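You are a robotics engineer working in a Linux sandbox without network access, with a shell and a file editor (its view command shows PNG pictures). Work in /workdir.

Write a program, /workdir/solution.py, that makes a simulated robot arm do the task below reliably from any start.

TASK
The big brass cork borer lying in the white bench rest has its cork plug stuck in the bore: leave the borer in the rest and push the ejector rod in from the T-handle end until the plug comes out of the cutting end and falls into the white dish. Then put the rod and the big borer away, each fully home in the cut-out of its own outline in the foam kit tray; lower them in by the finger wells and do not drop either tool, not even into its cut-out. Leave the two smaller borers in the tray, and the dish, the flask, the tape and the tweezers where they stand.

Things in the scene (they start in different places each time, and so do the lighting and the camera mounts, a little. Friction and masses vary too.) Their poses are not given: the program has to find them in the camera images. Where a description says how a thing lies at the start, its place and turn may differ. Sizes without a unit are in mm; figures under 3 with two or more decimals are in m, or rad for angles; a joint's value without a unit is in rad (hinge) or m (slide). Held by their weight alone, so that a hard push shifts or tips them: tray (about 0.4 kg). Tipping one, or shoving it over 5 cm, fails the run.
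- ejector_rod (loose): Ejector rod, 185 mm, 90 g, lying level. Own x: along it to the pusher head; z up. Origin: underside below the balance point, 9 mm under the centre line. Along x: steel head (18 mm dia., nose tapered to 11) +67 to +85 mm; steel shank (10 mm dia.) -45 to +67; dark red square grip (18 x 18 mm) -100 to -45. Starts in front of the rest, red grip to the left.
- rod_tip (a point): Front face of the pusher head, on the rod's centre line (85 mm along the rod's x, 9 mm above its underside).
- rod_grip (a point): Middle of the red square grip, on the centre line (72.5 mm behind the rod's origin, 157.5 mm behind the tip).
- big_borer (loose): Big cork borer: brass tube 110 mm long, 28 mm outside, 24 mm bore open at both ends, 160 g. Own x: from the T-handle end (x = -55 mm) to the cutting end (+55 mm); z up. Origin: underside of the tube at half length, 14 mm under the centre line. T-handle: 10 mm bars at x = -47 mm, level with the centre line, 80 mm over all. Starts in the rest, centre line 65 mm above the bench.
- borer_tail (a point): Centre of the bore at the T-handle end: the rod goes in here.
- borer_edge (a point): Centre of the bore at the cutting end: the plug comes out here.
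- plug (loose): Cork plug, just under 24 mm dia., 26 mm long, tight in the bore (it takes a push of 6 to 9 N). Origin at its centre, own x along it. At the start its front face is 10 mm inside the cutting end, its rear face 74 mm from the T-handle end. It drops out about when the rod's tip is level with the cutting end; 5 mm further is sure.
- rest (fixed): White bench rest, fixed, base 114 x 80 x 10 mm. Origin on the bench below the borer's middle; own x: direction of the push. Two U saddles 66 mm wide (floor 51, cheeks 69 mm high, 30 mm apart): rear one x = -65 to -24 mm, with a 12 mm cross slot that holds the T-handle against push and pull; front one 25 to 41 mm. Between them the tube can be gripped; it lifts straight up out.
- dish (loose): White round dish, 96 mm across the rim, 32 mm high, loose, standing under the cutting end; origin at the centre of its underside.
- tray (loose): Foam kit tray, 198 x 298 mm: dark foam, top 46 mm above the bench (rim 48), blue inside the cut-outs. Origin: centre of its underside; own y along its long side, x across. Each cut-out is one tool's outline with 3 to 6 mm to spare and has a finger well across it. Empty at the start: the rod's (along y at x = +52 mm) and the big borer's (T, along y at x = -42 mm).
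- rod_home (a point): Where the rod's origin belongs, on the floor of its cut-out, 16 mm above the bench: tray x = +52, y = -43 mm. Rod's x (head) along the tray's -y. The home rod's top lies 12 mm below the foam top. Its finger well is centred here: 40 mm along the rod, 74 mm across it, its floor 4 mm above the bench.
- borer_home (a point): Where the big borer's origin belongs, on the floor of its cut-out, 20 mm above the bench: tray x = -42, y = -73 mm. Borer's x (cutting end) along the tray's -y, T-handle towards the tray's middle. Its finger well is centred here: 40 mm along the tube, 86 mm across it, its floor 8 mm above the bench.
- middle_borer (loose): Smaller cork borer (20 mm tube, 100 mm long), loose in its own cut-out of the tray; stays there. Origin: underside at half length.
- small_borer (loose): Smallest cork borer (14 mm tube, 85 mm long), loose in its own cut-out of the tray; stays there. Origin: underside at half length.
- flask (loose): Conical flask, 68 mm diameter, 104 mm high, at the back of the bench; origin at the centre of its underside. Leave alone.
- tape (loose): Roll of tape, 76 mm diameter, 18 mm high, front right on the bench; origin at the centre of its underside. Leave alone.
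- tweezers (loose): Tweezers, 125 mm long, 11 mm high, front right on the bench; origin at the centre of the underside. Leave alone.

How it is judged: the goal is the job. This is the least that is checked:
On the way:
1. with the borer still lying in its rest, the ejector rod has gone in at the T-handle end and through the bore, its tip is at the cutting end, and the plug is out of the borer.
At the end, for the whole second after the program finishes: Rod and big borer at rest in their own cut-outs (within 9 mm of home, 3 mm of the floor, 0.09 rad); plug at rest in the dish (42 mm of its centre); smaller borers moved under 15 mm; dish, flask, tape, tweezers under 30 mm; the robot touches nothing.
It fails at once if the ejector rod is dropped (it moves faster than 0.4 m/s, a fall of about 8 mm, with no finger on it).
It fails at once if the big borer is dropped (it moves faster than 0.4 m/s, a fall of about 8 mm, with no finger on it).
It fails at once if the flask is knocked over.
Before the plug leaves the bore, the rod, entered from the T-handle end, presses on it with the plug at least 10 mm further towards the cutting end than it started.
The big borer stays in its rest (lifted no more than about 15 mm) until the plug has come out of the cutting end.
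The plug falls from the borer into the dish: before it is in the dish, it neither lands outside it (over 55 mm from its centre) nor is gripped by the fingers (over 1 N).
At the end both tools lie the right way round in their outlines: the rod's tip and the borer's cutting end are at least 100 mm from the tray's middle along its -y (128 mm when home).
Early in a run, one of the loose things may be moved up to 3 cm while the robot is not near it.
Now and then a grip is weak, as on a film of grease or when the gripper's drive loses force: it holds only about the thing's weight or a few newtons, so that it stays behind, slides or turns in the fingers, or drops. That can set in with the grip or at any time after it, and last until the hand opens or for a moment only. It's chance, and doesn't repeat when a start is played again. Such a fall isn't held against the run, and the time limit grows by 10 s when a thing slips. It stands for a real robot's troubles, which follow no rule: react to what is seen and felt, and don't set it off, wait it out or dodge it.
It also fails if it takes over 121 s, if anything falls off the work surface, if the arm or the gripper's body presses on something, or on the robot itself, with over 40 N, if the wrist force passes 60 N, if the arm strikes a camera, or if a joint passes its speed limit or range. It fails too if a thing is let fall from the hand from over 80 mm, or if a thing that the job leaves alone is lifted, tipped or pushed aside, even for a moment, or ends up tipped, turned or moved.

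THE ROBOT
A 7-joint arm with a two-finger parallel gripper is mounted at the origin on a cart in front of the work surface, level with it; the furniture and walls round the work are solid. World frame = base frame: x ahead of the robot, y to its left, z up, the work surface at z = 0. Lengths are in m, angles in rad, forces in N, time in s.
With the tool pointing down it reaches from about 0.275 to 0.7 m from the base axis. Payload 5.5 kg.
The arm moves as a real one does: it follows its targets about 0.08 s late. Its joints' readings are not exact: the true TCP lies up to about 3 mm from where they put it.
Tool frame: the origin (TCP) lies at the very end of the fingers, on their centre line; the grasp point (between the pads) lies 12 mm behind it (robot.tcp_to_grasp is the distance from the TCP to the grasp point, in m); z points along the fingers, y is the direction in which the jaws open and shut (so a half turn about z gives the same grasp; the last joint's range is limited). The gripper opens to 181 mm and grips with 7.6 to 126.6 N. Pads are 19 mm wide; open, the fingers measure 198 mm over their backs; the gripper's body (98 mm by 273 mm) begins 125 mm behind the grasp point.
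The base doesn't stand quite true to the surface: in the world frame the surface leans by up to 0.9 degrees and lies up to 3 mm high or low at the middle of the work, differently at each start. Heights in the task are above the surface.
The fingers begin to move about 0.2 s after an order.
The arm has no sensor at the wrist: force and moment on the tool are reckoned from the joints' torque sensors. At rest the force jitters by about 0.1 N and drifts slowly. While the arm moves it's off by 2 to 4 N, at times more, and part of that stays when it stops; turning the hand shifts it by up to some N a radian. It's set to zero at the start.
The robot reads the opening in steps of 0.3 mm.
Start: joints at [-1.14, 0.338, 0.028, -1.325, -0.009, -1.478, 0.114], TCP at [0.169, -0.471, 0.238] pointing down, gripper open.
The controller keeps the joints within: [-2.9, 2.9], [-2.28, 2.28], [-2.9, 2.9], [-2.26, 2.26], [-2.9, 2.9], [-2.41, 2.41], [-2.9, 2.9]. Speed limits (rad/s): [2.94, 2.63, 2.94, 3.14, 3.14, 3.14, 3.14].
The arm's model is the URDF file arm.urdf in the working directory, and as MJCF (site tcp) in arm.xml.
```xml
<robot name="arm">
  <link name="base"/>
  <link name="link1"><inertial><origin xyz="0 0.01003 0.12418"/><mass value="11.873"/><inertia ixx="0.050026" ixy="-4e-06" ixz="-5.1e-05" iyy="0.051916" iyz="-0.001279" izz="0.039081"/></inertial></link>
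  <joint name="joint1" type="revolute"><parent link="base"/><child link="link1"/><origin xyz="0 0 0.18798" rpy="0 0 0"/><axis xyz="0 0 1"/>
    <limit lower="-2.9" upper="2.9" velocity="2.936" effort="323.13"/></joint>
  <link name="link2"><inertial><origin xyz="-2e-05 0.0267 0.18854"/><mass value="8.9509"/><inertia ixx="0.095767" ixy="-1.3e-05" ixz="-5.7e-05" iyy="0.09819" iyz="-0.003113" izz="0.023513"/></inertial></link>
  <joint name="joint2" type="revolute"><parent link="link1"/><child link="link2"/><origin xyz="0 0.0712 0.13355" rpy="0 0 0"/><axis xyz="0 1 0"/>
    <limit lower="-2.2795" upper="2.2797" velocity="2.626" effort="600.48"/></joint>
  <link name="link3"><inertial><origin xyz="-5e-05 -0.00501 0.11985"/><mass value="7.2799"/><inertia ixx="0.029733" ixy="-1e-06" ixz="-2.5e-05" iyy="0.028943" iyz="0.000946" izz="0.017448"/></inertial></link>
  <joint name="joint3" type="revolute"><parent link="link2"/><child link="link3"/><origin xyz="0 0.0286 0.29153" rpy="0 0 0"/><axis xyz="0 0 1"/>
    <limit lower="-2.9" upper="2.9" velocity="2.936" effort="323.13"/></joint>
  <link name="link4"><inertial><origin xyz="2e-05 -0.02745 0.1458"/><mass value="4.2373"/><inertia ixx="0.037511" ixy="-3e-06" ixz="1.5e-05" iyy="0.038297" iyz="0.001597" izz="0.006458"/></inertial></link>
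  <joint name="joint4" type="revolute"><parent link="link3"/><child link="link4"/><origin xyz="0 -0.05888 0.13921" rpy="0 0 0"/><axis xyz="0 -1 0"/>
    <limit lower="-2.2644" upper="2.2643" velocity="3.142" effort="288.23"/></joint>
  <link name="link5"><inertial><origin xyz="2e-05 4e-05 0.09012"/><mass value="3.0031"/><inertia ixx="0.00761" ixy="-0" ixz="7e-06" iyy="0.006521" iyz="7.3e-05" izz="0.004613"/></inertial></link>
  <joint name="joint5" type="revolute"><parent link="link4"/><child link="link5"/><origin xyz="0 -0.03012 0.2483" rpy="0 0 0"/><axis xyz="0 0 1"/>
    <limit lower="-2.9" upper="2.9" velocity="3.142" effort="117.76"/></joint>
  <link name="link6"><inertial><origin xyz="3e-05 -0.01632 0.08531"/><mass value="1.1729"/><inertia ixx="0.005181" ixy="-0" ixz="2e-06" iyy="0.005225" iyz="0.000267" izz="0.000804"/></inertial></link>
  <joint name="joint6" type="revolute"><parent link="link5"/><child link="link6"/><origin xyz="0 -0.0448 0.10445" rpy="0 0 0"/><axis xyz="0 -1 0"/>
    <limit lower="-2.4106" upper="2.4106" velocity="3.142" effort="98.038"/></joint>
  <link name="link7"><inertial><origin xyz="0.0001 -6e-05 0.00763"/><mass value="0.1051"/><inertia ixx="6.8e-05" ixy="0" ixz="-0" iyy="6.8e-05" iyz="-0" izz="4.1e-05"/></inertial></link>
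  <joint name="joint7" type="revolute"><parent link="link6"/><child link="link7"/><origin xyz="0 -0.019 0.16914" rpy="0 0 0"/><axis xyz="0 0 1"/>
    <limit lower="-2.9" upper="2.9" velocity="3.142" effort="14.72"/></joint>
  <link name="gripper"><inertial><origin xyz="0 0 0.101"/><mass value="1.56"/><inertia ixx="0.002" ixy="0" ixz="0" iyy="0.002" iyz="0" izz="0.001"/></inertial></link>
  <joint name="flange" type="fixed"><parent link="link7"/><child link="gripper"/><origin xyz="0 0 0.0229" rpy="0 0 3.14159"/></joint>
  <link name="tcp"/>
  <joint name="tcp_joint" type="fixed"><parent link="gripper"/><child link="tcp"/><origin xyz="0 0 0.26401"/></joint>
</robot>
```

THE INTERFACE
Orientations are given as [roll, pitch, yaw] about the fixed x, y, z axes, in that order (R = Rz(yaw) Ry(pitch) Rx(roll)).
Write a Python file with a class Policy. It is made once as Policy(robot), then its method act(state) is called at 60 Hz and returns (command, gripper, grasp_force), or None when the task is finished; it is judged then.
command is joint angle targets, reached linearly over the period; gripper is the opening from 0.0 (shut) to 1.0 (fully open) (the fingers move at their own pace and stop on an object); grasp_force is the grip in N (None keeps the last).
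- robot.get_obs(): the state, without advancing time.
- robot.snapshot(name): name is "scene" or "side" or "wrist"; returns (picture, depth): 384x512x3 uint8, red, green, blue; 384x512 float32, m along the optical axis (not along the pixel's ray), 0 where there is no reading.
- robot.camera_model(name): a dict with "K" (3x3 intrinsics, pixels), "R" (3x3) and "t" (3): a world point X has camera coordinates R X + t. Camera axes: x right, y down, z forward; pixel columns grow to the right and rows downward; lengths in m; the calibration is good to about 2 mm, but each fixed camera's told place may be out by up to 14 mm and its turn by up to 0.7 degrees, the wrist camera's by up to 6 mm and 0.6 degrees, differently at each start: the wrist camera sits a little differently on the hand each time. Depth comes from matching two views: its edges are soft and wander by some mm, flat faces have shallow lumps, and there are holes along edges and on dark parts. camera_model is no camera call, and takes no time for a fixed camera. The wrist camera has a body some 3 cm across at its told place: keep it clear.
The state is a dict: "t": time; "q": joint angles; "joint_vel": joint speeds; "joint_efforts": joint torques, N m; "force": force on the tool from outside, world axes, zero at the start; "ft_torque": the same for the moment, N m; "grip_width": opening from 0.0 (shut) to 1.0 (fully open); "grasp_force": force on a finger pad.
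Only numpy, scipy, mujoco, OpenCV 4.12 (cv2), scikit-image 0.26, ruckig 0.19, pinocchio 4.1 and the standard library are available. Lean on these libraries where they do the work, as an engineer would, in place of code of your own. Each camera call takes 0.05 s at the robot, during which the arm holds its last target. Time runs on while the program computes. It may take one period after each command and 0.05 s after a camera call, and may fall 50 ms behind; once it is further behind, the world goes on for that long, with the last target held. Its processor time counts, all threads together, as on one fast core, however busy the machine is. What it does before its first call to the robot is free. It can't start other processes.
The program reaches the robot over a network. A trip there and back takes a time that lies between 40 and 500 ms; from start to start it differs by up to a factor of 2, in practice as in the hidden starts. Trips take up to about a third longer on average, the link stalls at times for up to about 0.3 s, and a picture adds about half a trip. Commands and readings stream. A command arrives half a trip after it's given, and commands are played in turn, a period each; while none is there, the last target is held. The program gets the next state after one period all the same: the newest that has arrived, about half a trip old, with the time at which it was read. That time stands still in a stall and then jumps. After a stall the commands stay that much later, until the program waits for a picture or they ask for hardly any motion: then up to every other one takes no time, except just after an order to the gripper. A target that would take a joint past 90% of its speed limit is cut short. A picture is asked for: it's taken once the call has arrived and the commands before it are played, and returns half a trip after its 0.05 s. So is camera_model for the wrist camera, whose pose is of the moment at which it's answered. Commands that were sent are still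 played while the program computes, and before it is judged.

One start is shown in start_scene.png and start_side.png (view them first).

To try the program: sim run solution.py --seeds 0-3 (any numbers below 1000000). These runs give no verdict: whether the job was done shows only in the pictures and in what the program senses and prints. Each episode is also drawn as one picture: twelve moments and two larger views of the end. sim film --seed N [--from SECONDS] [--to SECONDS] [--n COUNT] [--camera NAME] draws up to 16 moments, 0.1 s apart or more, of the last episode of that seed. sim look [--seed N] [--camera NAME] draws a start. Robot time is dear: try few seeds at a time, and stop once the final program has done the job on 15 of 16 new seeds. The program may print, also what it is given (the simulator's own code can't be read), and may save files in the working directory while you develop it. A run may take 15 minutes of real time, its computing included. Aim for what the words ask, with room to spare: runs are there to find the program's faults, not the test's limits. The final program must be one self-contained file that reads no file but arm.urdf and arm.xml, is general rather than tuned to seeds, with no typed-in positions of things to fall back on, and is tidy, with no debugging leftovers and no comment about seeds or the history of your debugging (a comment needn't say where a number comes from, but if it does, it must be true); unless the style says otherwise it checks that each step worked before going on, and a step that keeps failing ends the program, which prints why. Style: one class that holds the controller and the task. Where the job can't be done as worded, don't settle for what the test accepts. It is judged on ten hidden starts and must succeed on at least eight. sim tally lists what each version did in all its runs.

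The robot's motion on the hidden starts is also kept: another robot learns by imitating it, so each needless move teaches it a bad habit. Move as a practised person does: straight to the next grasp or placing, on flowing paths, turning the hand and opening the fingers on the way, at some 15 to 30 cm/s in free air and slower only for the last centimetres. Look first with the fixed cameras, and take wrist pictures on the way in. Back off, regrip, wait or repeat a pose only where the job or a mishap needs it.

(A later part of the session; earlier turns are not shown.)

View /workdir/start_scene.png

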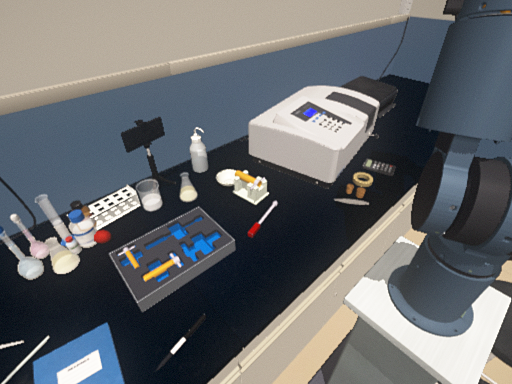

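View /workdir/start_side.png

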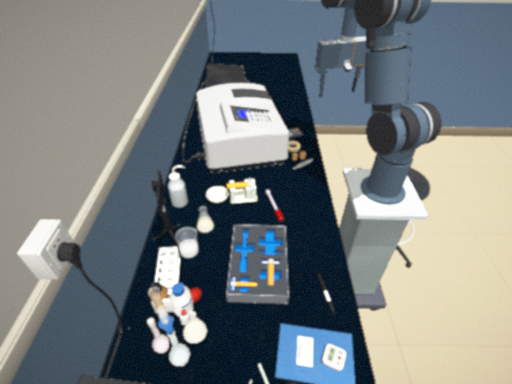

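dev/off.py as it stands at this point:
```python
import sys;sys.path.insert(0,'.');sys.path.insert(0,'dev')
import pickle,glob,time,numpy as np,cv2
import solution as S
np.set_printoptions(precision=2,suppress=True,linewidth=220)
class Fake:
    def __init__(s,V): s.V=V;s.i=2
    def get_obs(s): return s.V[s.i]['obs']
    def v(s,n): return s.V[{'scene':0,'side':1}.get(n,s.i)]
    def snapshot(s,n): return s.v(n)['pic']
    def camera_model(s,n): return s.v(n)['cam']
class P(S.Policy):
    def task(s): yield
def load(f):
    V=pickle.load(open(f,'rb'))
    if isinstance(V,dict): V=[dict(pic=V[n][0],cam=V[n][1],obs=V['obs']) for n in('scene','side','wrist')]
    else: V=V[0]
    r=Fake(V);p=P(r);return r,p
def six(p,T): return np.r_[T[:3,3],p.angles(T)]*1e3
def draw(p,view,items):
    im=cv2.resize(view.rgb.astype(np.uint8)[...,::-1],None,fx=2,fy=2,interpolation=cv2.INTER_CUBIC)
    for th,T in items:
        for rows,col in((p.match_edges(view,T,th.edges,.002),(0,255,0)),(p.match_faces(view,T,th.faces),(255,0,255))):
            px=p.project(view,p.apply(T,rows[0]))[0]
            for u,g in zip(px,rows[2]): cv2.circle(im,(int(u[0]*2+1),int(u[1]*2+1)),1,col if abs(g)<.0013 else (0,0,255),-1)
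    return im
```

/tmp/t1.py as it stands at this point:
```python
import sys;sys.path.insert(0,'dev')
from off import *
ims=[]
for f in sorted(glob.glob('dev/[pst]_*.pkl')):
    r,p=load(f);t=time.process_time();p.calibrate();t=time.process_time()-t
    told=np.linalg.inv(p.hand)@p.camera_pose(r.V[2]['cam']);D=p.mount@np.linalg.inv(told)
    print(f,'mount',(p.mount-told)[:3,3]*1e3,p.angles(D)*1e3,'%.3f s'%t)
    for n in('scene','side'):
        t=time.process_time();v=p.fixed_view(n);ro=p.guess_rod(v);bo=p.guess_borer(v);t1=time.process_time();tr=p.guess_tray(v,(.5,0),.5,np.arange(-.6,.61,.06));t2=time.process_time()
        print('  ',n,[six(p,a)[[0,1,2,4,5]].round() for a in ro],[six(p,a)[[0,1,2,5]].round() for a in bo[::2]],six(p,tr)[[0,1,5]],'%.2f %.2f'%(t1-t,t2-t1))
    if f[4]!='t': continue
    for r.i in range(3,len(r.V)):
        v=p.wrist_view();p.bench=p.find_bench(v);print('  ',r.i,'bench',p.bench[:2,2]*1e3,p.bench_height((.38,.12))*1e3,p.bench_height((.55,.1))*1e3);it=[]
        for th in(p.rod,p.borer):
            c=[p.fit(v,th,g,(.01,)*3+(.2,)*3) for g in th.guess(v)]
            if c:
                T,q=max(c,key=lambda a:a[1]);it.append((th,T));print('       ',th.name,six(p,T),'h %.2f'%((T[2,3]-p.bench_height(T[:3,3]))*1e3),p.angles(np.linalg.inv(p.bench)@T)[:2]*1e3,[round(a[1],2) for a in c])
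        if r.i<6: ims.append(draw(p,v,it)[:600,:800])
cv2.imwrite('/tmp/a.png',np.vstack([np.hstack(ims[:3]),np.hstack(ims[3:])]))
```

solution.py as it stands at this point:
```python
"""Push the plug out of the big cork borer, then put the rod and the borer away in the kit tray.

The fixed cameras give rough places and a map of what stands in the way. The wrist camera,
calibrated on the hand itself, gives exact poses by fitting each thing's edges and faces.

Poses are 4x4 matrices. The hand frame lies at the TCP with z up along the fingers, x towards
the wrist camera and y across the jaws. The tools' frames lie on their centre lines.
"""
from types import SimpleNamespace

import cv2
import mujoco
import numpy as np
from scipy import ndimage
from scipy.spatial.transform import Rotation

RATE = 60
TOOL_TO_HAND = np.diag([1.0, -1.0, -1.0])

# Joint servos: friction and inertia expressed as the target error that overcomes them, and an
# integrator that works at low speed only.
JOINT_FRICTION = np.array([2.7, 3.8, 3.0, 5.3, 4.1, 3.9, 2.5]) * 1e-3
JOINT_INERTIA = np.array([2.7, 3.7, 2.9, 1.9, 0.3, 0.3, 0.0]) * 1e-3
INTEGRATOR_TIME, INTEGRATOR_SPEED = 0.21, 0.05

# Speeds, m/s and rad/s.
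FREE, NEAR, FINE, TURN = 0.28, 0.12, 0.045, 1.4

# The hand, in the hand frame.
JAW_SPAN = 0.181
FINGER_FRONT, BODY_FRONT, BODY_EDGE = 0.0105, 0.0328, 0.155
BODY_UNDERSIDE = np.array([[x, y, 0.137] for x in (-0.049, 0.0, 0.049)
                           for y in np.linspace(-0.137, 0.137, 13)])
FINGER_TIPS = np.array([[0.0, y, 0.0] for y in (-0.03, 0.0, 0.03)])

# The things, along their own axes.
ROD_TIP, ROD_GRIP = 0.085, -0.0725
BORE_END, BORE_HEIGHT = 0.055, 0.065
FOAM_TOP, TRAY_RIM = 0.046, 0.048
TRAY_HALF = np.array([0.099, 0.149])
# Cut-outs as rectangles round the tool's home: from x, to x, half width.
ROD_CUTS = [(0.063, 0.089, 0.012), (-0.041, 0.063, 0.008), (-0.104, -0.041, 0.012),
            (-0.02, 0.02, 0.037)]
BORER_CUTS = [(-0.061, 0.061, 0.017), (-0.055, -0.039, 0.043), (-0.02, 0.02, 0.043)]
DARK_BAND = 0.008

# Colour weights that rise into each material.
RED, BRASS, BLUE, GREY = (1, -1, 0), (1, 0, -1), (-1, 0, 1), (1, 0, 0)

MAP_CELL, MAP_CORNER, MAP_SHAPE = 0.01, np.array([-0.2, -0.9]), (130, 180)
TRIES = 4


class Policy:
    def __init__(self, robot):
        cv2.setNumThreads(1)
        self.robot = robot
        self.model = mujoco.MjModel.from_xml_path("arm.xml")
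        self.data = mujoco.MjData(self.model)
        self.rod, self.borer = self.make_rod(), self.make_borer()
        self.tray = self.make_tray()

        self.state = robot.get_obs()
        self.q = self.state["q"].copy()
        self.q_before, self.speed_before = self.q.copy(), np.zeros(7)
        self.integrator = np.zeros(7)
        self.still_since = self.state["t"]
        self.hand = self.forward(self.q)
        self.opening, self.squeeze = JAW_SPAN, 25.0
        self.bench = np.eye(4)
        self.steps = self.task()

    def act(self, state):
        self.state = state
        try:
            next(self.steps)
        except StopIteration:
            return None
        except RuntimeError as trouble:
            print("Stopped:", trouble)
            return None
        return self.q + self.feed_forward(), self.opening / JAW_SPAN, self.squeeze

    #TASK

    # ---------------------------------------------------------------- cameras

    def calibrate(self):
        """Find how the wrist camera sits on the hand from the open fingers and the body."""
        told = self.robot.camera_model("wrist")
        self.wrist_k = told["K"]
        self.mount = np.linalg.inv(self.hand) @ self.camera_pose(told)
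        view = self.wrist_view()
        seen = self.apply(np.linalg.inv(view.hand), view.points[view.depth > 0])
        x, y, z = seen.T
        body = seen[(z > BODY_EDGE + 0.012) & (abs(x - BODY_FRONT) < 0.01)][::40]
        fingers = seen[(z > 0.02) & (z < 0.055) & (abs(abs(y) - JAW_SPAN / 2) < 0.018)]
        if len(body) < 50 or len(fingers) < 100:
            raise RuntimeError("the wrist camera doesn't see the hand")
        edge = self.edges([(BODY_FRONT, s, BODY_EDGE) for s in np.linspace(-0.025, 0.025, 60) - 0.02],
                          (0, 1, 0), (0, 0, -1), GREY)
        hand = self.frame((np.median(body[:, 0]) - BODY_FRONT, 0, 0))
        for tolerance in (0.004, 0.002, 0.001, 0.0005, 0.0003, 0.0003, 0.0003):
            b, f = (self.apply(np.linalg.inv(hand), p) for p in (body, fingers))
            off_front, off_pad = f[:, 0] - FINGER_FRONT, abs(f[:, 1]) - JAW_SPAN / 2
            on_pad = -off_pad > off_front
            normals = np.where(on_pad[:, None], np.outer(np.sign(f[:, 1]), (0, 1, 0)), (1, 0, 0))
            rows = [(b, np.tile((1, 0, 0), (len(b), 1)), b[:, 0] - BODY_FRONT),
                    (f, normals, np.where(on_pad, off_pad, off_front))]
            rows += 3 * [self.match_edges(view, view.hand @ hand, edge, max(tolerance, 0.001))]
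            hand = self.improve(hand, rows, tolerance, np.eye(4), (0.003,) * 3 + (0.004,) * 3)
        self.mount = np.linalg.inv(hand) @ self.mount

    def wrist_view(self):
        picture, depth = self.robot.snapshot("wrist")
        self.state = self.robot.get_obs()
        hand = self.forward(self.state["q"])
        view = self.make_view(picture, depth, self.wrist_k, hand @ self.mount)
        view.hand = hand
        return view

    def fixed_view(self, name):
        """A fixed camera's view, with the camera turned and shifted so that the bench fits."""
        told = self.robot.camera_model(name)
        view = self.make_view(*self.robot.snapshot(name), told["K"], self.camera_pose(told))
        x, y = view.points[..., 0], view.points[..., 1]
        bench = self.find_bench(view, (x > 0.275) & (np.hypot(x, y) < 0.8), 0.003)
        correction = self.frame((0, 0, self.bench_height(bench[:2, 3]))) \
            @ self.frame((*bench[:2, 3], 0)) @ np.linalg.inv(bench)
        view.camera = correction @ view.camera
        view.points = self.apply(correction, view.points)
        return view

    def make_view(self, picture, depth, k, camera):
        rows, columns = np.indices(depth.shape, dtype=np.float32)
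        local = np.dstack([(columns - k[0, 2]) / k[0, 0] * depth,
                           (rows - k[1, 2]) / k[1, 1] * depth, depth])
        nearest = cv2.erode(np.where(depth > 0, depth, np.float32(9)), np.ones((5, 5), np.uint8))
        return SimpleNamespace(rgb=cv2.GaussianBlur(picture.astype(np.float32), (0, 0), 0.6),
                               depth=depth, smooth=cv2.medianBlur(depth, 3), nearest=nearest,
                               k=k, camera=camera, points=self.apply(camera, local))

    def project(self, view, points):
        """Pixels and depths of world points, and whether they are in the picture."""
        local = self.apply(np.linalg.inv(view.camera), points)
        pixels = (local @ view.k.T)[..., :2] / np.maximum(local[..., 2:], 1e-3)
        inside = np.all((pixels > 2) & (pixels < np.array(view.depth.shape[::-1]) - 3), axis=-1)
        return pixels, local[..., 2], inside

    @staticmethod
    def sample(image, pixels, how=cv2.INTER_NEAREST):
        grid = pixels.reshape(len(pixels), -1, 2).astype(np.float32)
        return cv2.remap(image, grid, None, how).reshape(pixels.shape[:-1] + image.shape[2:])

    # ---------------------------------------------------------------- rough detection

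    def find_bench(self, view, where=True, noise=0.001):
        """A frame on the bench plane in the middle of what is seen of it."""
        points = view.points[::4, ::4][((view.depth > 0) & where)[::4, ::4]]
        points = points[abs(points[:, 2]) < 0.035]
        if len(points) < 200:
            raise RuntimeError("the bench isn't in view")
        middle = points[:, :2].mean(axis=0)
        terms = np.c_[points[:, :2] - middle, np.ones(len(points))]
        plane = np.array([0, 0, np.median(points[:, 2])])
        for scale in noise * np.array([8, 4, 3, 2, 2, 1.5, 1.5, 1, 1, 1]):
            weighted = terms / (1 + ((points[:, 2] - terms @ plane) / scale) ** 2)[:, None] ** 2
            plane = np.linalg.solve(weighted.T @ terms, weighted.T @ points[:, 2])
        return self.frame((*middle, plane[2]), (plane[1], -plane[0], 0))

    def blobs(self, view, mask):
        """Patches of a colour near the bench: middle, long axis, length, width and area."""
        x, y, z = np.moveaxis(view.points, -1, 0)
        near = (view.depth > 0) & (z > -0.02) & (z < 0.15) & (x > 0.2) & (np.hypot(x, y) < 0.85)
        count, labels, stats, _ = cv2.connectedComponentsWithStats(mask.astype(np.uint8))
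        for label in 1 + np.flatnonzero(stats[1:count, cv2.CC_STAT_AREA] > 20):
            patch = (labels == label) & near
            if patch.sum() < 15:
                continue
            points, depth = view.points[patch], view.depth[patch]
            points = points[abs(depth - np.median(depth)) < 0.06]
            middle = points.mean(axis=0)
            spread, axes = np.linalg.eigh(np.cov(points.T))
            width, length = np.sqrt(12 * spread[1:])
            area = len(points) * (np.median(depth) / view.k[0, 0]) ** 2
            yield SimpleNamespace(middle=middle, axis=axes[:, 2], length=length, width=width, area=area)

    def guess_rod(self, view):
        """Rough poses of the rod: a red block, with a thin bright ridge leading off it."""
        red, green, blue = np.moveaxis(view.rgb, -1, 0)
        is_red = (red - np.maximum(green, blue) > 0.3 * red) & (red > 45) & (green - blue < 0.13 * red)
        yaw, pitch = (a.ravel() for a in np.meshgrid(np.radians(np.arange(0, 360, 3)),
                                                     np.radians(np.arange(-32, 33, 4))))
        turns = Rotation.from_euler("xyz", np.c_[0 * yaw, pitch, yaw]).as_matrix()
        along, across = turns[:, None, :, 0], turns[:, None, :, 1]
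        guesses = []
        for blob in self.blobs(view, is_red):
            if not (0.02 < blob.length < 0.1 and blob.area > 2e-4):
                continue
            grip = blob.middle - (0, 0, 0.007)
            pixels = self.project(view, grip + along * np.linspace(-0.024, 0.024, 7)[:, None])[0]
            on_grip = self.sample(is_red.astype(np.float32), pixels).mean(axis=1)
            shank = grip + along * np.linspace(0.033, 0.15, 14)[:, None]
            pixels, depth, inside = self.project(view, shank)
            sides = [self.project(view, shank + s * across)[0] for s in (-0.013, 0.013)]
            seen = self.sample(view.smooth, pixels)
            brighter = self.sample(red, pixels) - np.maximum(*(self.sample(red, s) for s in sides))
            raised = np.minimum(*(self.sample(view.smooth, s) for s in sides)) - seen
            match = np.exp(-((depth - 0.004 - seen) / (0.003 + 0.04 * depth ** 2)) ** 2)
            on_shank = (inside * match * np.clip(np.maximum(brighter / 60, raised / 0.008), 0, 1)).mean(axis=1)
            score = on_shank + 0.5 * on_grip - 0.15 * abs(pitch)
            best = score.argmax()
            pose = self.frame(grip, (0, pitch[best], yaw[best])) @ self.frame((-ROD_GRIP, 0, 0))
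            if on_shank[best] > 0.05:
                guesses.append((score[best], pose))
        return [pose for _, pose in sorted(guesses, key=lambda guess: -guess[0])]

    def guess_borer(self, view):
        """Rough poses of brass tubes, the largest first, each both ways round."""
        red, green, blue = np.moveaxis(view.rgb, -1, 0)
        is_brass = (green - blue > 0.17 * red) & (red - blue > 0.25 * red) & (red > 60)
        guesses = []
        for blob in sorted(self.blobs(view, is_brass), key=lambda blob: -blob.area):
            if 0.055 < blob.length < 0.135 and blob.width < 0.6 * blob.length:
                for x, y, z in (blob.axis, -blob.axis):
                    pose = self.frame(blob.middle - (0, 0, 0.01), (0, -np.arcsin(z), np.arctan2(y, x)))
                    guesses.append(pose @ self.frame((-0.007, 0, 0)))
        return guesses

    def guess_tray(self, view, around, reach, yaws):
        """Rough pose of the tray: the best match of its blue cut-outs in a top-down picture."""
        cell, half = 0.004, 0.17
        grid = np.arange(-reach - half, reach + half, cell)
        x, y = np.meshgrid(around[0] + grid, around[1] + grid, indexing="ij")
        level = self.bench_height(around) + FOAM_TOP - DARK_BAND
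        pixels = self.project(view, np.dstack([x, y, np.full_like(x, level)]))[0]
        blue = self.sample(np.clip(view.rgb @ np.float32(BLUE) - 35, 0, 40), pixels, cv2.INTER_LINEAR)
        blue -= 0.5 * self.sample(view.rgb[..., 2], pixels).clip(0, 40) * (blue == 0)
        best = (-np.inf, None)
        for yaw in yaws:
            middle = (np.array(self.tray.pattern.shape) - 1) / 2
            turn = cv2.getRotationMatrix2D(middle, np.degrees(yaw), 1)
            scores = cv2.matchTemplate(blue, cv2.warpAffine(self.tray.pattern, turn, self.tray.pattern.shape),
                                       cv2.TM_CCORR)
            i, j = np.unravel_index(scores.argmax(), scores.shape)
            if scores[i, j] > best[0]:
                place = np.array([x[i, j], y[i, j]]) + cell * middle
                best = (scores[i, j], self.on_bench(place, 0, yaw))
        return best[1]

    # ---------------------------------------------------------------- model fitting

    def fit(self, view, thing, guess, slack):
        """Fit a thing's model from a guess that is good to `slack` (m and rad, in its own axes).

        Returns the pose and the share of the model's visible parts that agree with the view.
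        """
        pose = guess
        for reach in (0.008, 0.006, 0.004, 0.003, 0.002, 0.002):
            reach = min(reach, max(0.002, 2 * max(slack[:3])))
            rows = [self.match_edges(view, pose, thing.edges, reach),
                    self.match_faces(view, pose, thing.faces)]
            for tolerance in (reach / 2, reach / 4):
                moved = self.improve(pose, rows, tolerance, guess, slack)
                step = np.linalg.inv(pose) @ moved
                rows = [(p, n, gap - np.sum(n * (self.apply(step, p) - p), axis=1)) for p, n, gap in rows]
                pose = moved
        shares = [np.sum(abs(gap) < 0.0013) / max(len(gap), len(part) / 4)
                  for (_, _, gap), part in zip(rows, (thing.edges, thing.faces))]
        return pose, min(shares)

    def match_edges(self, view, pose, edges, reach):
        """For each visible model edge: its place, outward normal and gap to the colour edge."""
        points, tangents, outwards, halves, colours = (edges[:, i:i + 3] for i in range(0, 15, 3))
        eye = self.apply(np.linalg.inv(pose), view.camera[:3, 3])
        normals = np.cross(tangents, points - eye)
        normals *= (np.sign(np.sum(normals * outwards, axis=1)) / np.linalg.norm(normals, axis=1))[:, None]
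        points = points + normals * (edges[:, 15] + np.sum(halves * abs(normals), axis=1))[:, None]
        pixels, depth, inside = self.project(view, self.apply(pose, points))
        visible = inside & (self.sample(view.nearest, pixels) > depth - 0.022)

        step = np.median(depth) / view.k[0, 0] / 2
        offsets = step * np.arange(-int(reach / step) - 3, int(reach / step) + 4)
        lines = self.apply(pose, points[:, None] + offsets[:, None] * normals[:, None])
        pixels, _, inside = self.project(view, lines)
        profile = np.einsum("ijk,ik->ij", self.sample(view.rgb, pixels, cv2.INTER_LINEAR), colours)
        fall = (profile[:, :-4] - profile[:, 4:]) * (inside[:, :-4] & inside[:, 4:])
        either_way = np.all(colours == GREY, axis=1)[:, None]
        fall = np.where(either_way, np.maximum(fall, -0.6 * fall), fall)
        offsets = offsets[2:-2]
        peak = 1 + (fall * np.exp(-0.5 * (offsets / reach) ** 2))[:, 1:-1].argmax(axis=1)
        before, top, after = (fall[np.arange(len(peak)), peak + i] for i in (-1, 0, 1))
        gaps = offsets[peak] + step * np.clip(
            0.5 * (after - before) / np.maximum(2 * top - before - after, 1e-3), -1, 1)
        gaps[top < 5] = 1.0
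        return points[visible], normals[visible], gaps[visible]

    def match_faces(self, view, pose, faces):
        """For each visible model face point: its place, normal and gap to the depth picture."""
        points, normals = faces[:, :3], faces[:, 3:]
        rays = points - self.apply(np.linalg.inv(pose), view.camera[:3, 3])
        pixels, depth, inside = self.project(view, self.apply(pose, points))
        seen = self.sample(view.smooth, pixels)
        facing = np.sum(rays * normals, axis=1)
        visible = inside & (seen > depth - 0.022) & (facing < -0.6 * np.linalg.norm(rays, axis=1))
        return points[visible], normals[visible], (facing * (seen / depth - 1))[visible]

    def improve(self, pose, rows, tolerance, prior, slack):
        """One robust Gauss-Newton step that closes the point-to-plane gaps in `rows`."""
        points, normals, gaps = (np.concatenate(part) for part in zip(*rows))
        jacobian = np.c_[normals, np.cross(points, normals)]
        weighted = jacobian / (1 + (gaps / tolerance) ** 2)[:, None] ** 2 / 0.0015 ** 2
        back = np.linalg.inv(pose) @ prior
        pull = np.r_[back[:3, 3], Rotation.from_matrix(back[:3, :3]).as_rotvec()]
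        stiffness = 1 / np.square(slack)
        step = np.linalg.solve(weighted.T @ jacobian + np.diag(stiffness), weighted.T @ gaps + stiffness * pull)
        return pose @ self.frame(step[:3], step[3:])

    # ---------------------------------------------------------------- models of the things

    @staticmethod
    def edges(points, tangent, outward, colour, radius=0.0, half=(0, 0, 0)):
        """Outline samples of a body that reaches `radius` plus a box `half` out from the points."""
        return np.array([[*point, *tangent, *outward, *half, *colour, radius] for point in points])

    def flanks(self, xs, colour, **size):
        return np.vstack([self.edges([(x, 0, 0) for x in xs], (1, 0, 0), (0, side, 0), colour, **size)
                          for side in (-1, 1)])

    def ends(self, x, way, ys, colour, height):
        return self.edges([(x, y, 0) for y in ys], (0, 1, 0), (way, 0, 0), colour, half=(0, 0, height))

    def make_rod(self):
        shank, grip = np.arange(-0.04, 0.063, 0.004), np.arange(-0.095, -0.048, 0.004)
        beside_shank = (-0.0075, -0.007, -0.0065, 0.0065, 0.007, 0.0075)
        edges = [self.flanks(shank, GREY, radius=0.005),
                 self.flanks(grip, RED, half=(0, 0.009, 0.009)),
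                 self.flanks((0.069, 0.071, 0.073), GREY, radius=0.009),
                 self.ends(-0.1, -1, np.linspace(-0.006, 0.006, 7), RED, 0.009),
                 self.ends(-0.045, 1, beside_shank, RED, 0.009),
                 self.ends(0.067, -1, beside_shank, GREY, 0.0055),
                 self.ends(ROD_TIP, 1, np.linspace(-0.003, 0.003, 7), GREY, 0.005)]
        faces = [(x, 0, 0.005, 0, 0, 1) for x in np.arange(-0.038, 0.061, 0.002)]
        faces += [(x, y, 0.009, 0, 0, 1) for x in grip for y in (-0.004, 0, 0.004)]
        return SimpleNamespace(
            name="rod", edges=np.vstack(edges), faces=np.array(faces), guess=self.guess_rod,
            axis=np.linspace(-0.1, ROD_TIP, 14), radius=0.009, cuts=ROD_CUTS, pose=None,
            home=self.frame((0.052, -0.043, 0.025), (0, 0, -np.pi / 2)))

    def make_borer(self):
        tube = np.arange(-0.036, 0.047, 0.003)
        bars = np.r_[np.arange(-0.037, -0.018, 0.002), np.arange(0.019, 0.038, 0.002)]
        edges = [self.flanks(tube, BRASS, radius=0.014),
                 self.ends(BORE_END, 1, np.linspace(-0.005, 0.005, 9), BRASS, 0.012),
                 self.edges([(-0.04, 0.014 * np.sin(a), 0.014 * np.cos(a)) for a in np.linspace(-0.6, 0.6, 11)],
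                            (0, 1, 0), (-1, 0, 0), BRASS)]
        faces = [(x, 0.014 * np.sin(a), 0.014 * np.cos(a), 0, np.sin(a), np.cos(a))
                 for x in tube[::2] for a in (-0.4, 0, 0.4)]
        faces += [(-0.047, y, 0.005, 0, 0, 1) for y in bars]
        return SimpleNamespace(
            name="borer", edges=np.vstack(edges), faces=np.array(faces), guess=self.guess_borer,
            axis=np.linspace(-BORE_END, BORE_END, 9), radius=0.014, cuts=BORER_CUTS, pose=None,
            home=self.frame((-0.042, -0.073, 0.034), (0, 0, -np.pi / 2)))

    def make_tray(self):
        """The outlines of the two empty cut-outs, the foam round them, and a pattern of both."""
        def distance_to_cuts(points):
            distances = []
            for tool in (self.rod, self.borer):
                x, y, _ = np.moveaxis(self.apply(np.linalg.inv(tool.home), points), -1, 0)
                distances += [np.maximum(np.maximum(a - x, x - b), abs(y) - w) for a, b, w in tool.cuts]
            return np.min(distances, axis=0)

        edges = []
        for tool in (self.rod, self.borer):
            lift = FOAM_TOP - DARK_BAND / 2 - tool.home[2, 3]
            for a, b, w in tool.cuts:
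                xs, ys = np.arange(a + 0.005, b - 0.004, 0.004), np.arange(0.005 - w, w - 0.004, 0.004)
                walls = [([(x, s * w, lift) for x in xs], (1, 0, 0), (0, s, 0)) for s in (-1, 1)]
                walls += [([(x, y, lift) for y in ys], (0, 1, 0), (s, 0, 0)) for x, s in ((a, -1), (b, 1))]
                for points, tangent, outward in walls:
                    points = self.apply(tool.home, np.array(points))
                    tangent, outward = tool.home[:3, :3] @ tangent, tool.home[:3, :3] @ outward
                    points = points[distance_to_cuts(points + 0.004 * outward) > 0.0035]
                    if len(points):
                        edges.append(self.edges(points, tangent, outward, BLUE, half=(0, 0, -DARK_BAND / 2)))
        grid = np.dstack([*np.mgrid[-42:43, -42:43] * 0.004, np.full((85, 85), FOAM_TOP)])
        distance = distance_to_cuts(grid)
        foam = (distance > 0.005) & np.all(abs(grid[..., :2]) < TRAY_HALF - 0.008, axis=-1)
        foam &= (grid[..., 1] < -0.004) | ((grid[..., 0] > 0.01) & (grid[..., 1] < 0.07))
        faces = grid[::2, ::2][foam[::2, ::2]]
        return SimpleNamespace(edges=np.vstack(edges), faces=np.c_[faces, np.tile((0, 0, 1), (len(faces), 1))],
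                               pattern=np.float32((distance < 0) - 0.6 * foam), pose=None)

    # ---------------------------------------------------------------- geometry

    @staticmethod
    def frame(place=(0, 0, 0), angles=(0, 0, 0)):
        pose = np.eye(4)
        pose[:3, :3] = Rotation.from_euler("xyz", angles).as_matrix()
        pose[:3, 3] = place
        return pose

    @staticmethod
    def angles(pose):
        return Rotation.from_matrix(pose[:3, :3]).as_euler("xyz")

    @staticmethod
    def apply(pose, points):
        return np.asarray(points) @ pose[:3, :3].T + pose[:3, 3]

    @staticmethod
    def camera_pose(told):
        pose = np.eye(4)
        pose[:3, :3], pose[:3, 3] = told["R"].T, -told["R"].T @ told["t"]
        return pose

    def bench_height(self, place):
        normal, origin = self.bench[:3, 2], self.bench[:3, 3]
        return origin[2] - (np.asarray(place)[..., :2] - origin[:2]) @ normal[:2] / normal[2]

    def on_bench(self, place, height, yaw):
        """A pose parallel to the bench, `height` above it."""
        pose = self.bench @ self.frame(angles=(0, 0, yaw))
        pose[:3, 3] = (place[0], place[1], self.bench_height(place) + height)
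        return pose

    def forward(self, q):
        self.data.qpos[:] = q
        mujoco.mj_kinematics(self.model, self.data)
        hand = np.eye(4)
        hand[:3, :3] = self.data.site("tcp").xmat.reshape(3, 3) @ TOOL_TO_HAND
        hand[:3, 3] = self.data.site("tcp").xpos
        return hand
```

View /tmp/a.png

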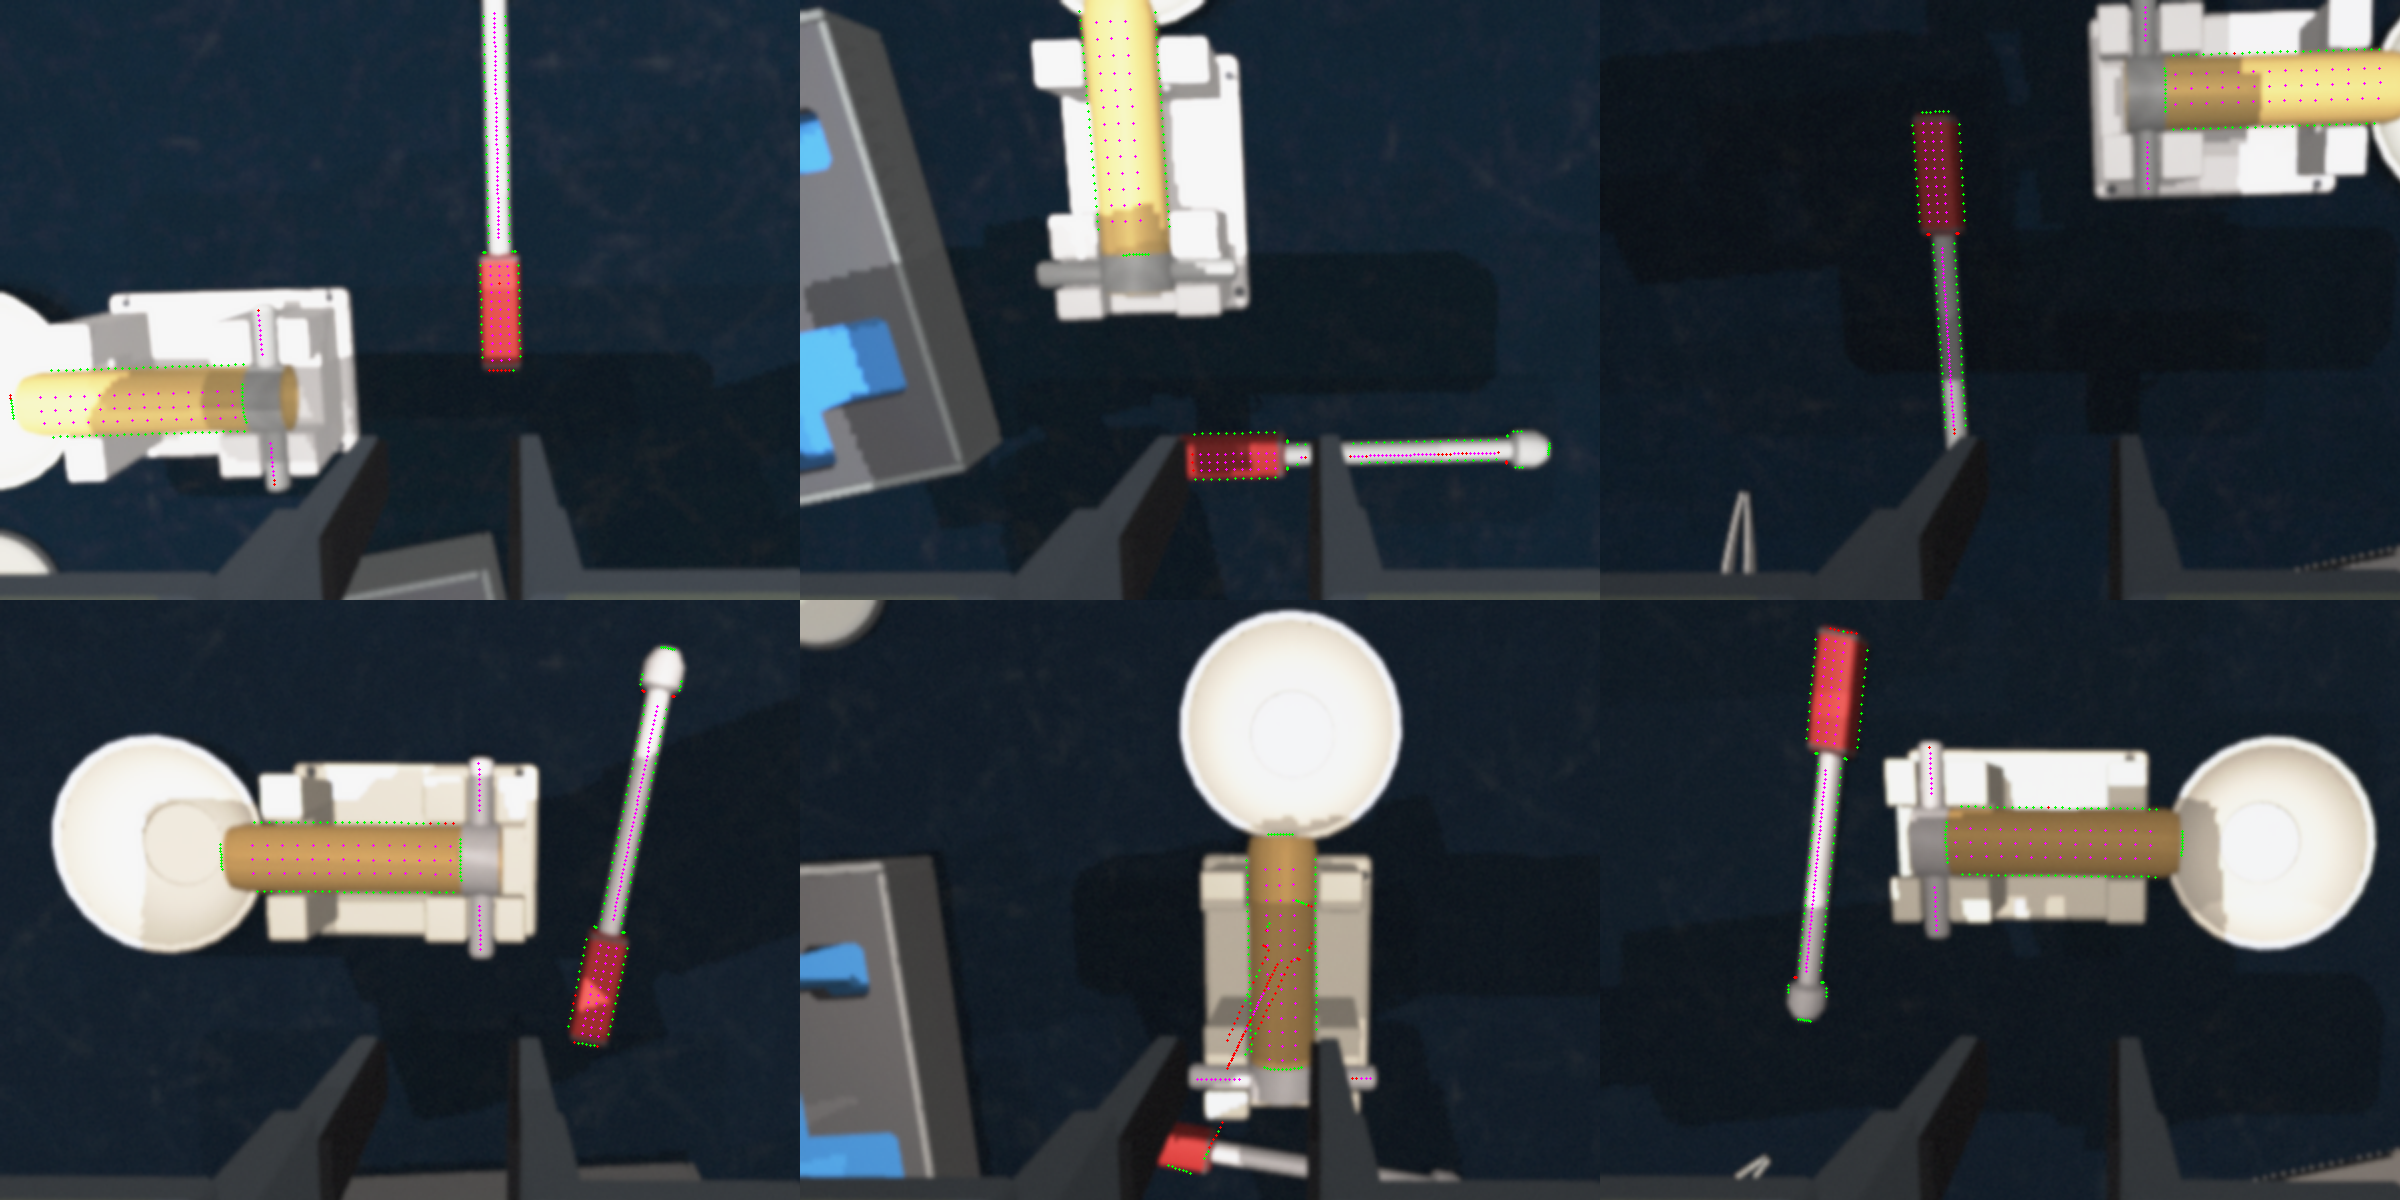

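```bash
cd /workdir; python - <<'E'
s=open('solution.py').read()
s=s.replace("(abs(x - BODY_FRONT) < 0.01)][::40]","(abs(x - BODY_FRONT) < 0.01)][::11]")
s=s.replace("for s in np.linspace(-0.025, 0.025, 60) - 0.02]","for s in np.linspace(-0.075, 0.035, 300)]")
s=s.replace("""            rows += 3 * [self.match_edges(view, view.hand @ hand, edge, max(tolerance, 0.001))]
            hand = self.improve(hand, rows, tolerance, np.eye(4), (0.003,) * 3 + (0.004,) * 3)""","""            rows.append(self.match_edges(view, view.hand @ hand, edge, max(tolerance, 0.001)))
            hand = self.improve(hand, rows, tolerance, np.eye(4), (0.02,) * 6)""")
s=s.replace("(0.004, 0.002, 0.001, 0.0005, 0.0003, 0.0003, 0.0003)","(0.004, 0.002, 0.001, 0.001, 0.0007, 0.0007, 0.0007, 0.0007)")
s=s.replace("/ max(len(gap), len(part) / 4)","/ (0.85 * len(gap) + 0.15 * len(part))")
s=s.replace("for x in tube[::2] for a in (-0.4, 0, 0.4)]","for x in (*np.arange(-0.051, -0.04, 0.002), *tube[::2]) for a in (-0.4, 0, 0.4)]")
s=s.replace("points = points[abs(depth - np.median(depth)) < 0.06]","points = points[abs(points[:, 2] - np.sort(points[:, 2])[len(points) // 2]) < 0.03]")
s=s.replace("""            middle = points.mean(axis=0)
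            spread""","""            if len(points) < 10:
                continue
            middle = points.mean(axis=0)
            spread""")
s=s.replace("np.arange(0, 360, 3)","np.arange(0, 360, 4)").replace("np.arange(-32, 33, 4)","np.arange(-30, 31, 5)")
open('solution.py','w').write(s)
E
cat > /tmp/t2.py <<'E'
import sys;sys.path.insert(0,'dev')
from off import *
if len(sys.argv)>1: S.FINGER_FRONT,S.BODY_FRONT,S.BODY_EDGE=map(float,sys.argv[1:])
M=[]
for f in sorted(glob.glob('dev/[pst]_*.pkl')):
    r,p=load(f);p.calibrate()
    told=np.linalg.inv(p.hand)@p.camera_pose(r.V[2]['cam']);D=p.mount@np.linalg.inv(told)
    M.append(np.r_[(p.mount-told)[:3,3]*1e3,p.angles(D)*1e3]);print(f,'mount',M[-1])
    if f[4]!='t': continue
    for r.i in range(3,len(r.V)):
        v=p.wrist_view();p.bench=p.find_bench(v);print('  ',r.i,'bench',p.bench[:2,2]*1e3,'%.2f %.2f'%(p.bench_height((.38,.12))*1e3,p.bench_height((.55,.1))*1e3),end=' ')
        for th in(p.rod,p.borer):
            c=[p.fit(v,th,g,(.01,)*3+(.2,)*3) for g in th.guess(v)]
            if c:
                T,q=max(c,key=lambda a:a[1]);print(th.name,six(p,T)[[0,1,2,5]],np.array([a[1] for a in c]),end=' ')
        print()
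print(np.mean(M,0))
E
python /tmp/t2.py
```

```text
dev/p_176043.pkl mount [ 1.53 -2.76 -0.76 -0.81 -4.65 -1.  ]
dev/p_176046.pkl mount [ 2.58  3.78 -1.54 -5.82 -3.45 -1.84]
dev/s_181732.pkl mount [-2.17 -0.93  4.82  9.16 -4.73 -4.29]
dev/s_181742.pkl mount [-4.65  2.08  2.55  3.9  -2.05  4.69]
dev/s_181747.pkl mount [-0.43  1.38 -4.07  5.15 -5.3  -2.85]
dev/t_189625.pkl mount [-0.98 -0.5  -1.07  0.58 -8.04 -3.58]
   3 bench [ -0.52 -11.98] -1.41 -1.56 rod [  517.62    17.33     6.29 -1558.16] [0.9] borer [659.78 120.61  63.52  30.65] [0.68 0.96] 
   4 bench [ -6.74 -13.14] -2.43 -1.55 rod [  518.86    18.45     5.16 -1560.52] [0.8] borer [661.23 122.66  64.28  22.01] [0.86 0.98] 
   5 bench [ -6.77 -19.95] -1.62 -0.87 rod [  517.94    22.1      6.13 -1556.48] [0.89] borer [659.77 124.13  65.1   22.52] [0.55 0.99] 
   6 bench [ -6.2  -12.11] -2.08 -1.26 
   7 bench [ -5.49 -10.74] -2.37 -1.65 
dev/t_189683.pkl mount [ 0.9  -1.67 -1.17  7.83 -2.87  5.97]
   3 bench [6.68 0.62] -1.17 -2.29 rod [  457.85    55.88     7.19 -1743.67] [0.9] borer [572.13  61.97  62.3    6.89] [0.53 0.89] 
   4 bench [ 6.03 -4.62] -1.22 -2.34 rod [ 519.58   65.3    32.21 -787.71] [0.15] borer [572.89  63.92  62.1    5.57] [0.53 0.93] 
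   5 bench [10.18 -5.61] 0.05 -1.80 rod [  456.36    57.92     7.47 -1742.48] [0.93] borer [571.27  64.95  62.54  -8.63] [0.53 0.87] 
   6 bench [ 6.6  -3.64] -1.22 -2.41 rod [  457.93    57.14     6.83 -1743.77] [0.94] 
   7 bench [ 7.4  -1.97] -1.68 -2.98 rod [  457.5     56.3      6.6  -1746.04] [0.94] 
[-0.46  0.2  -0.18  2.86 -4.44 -0.42]
```

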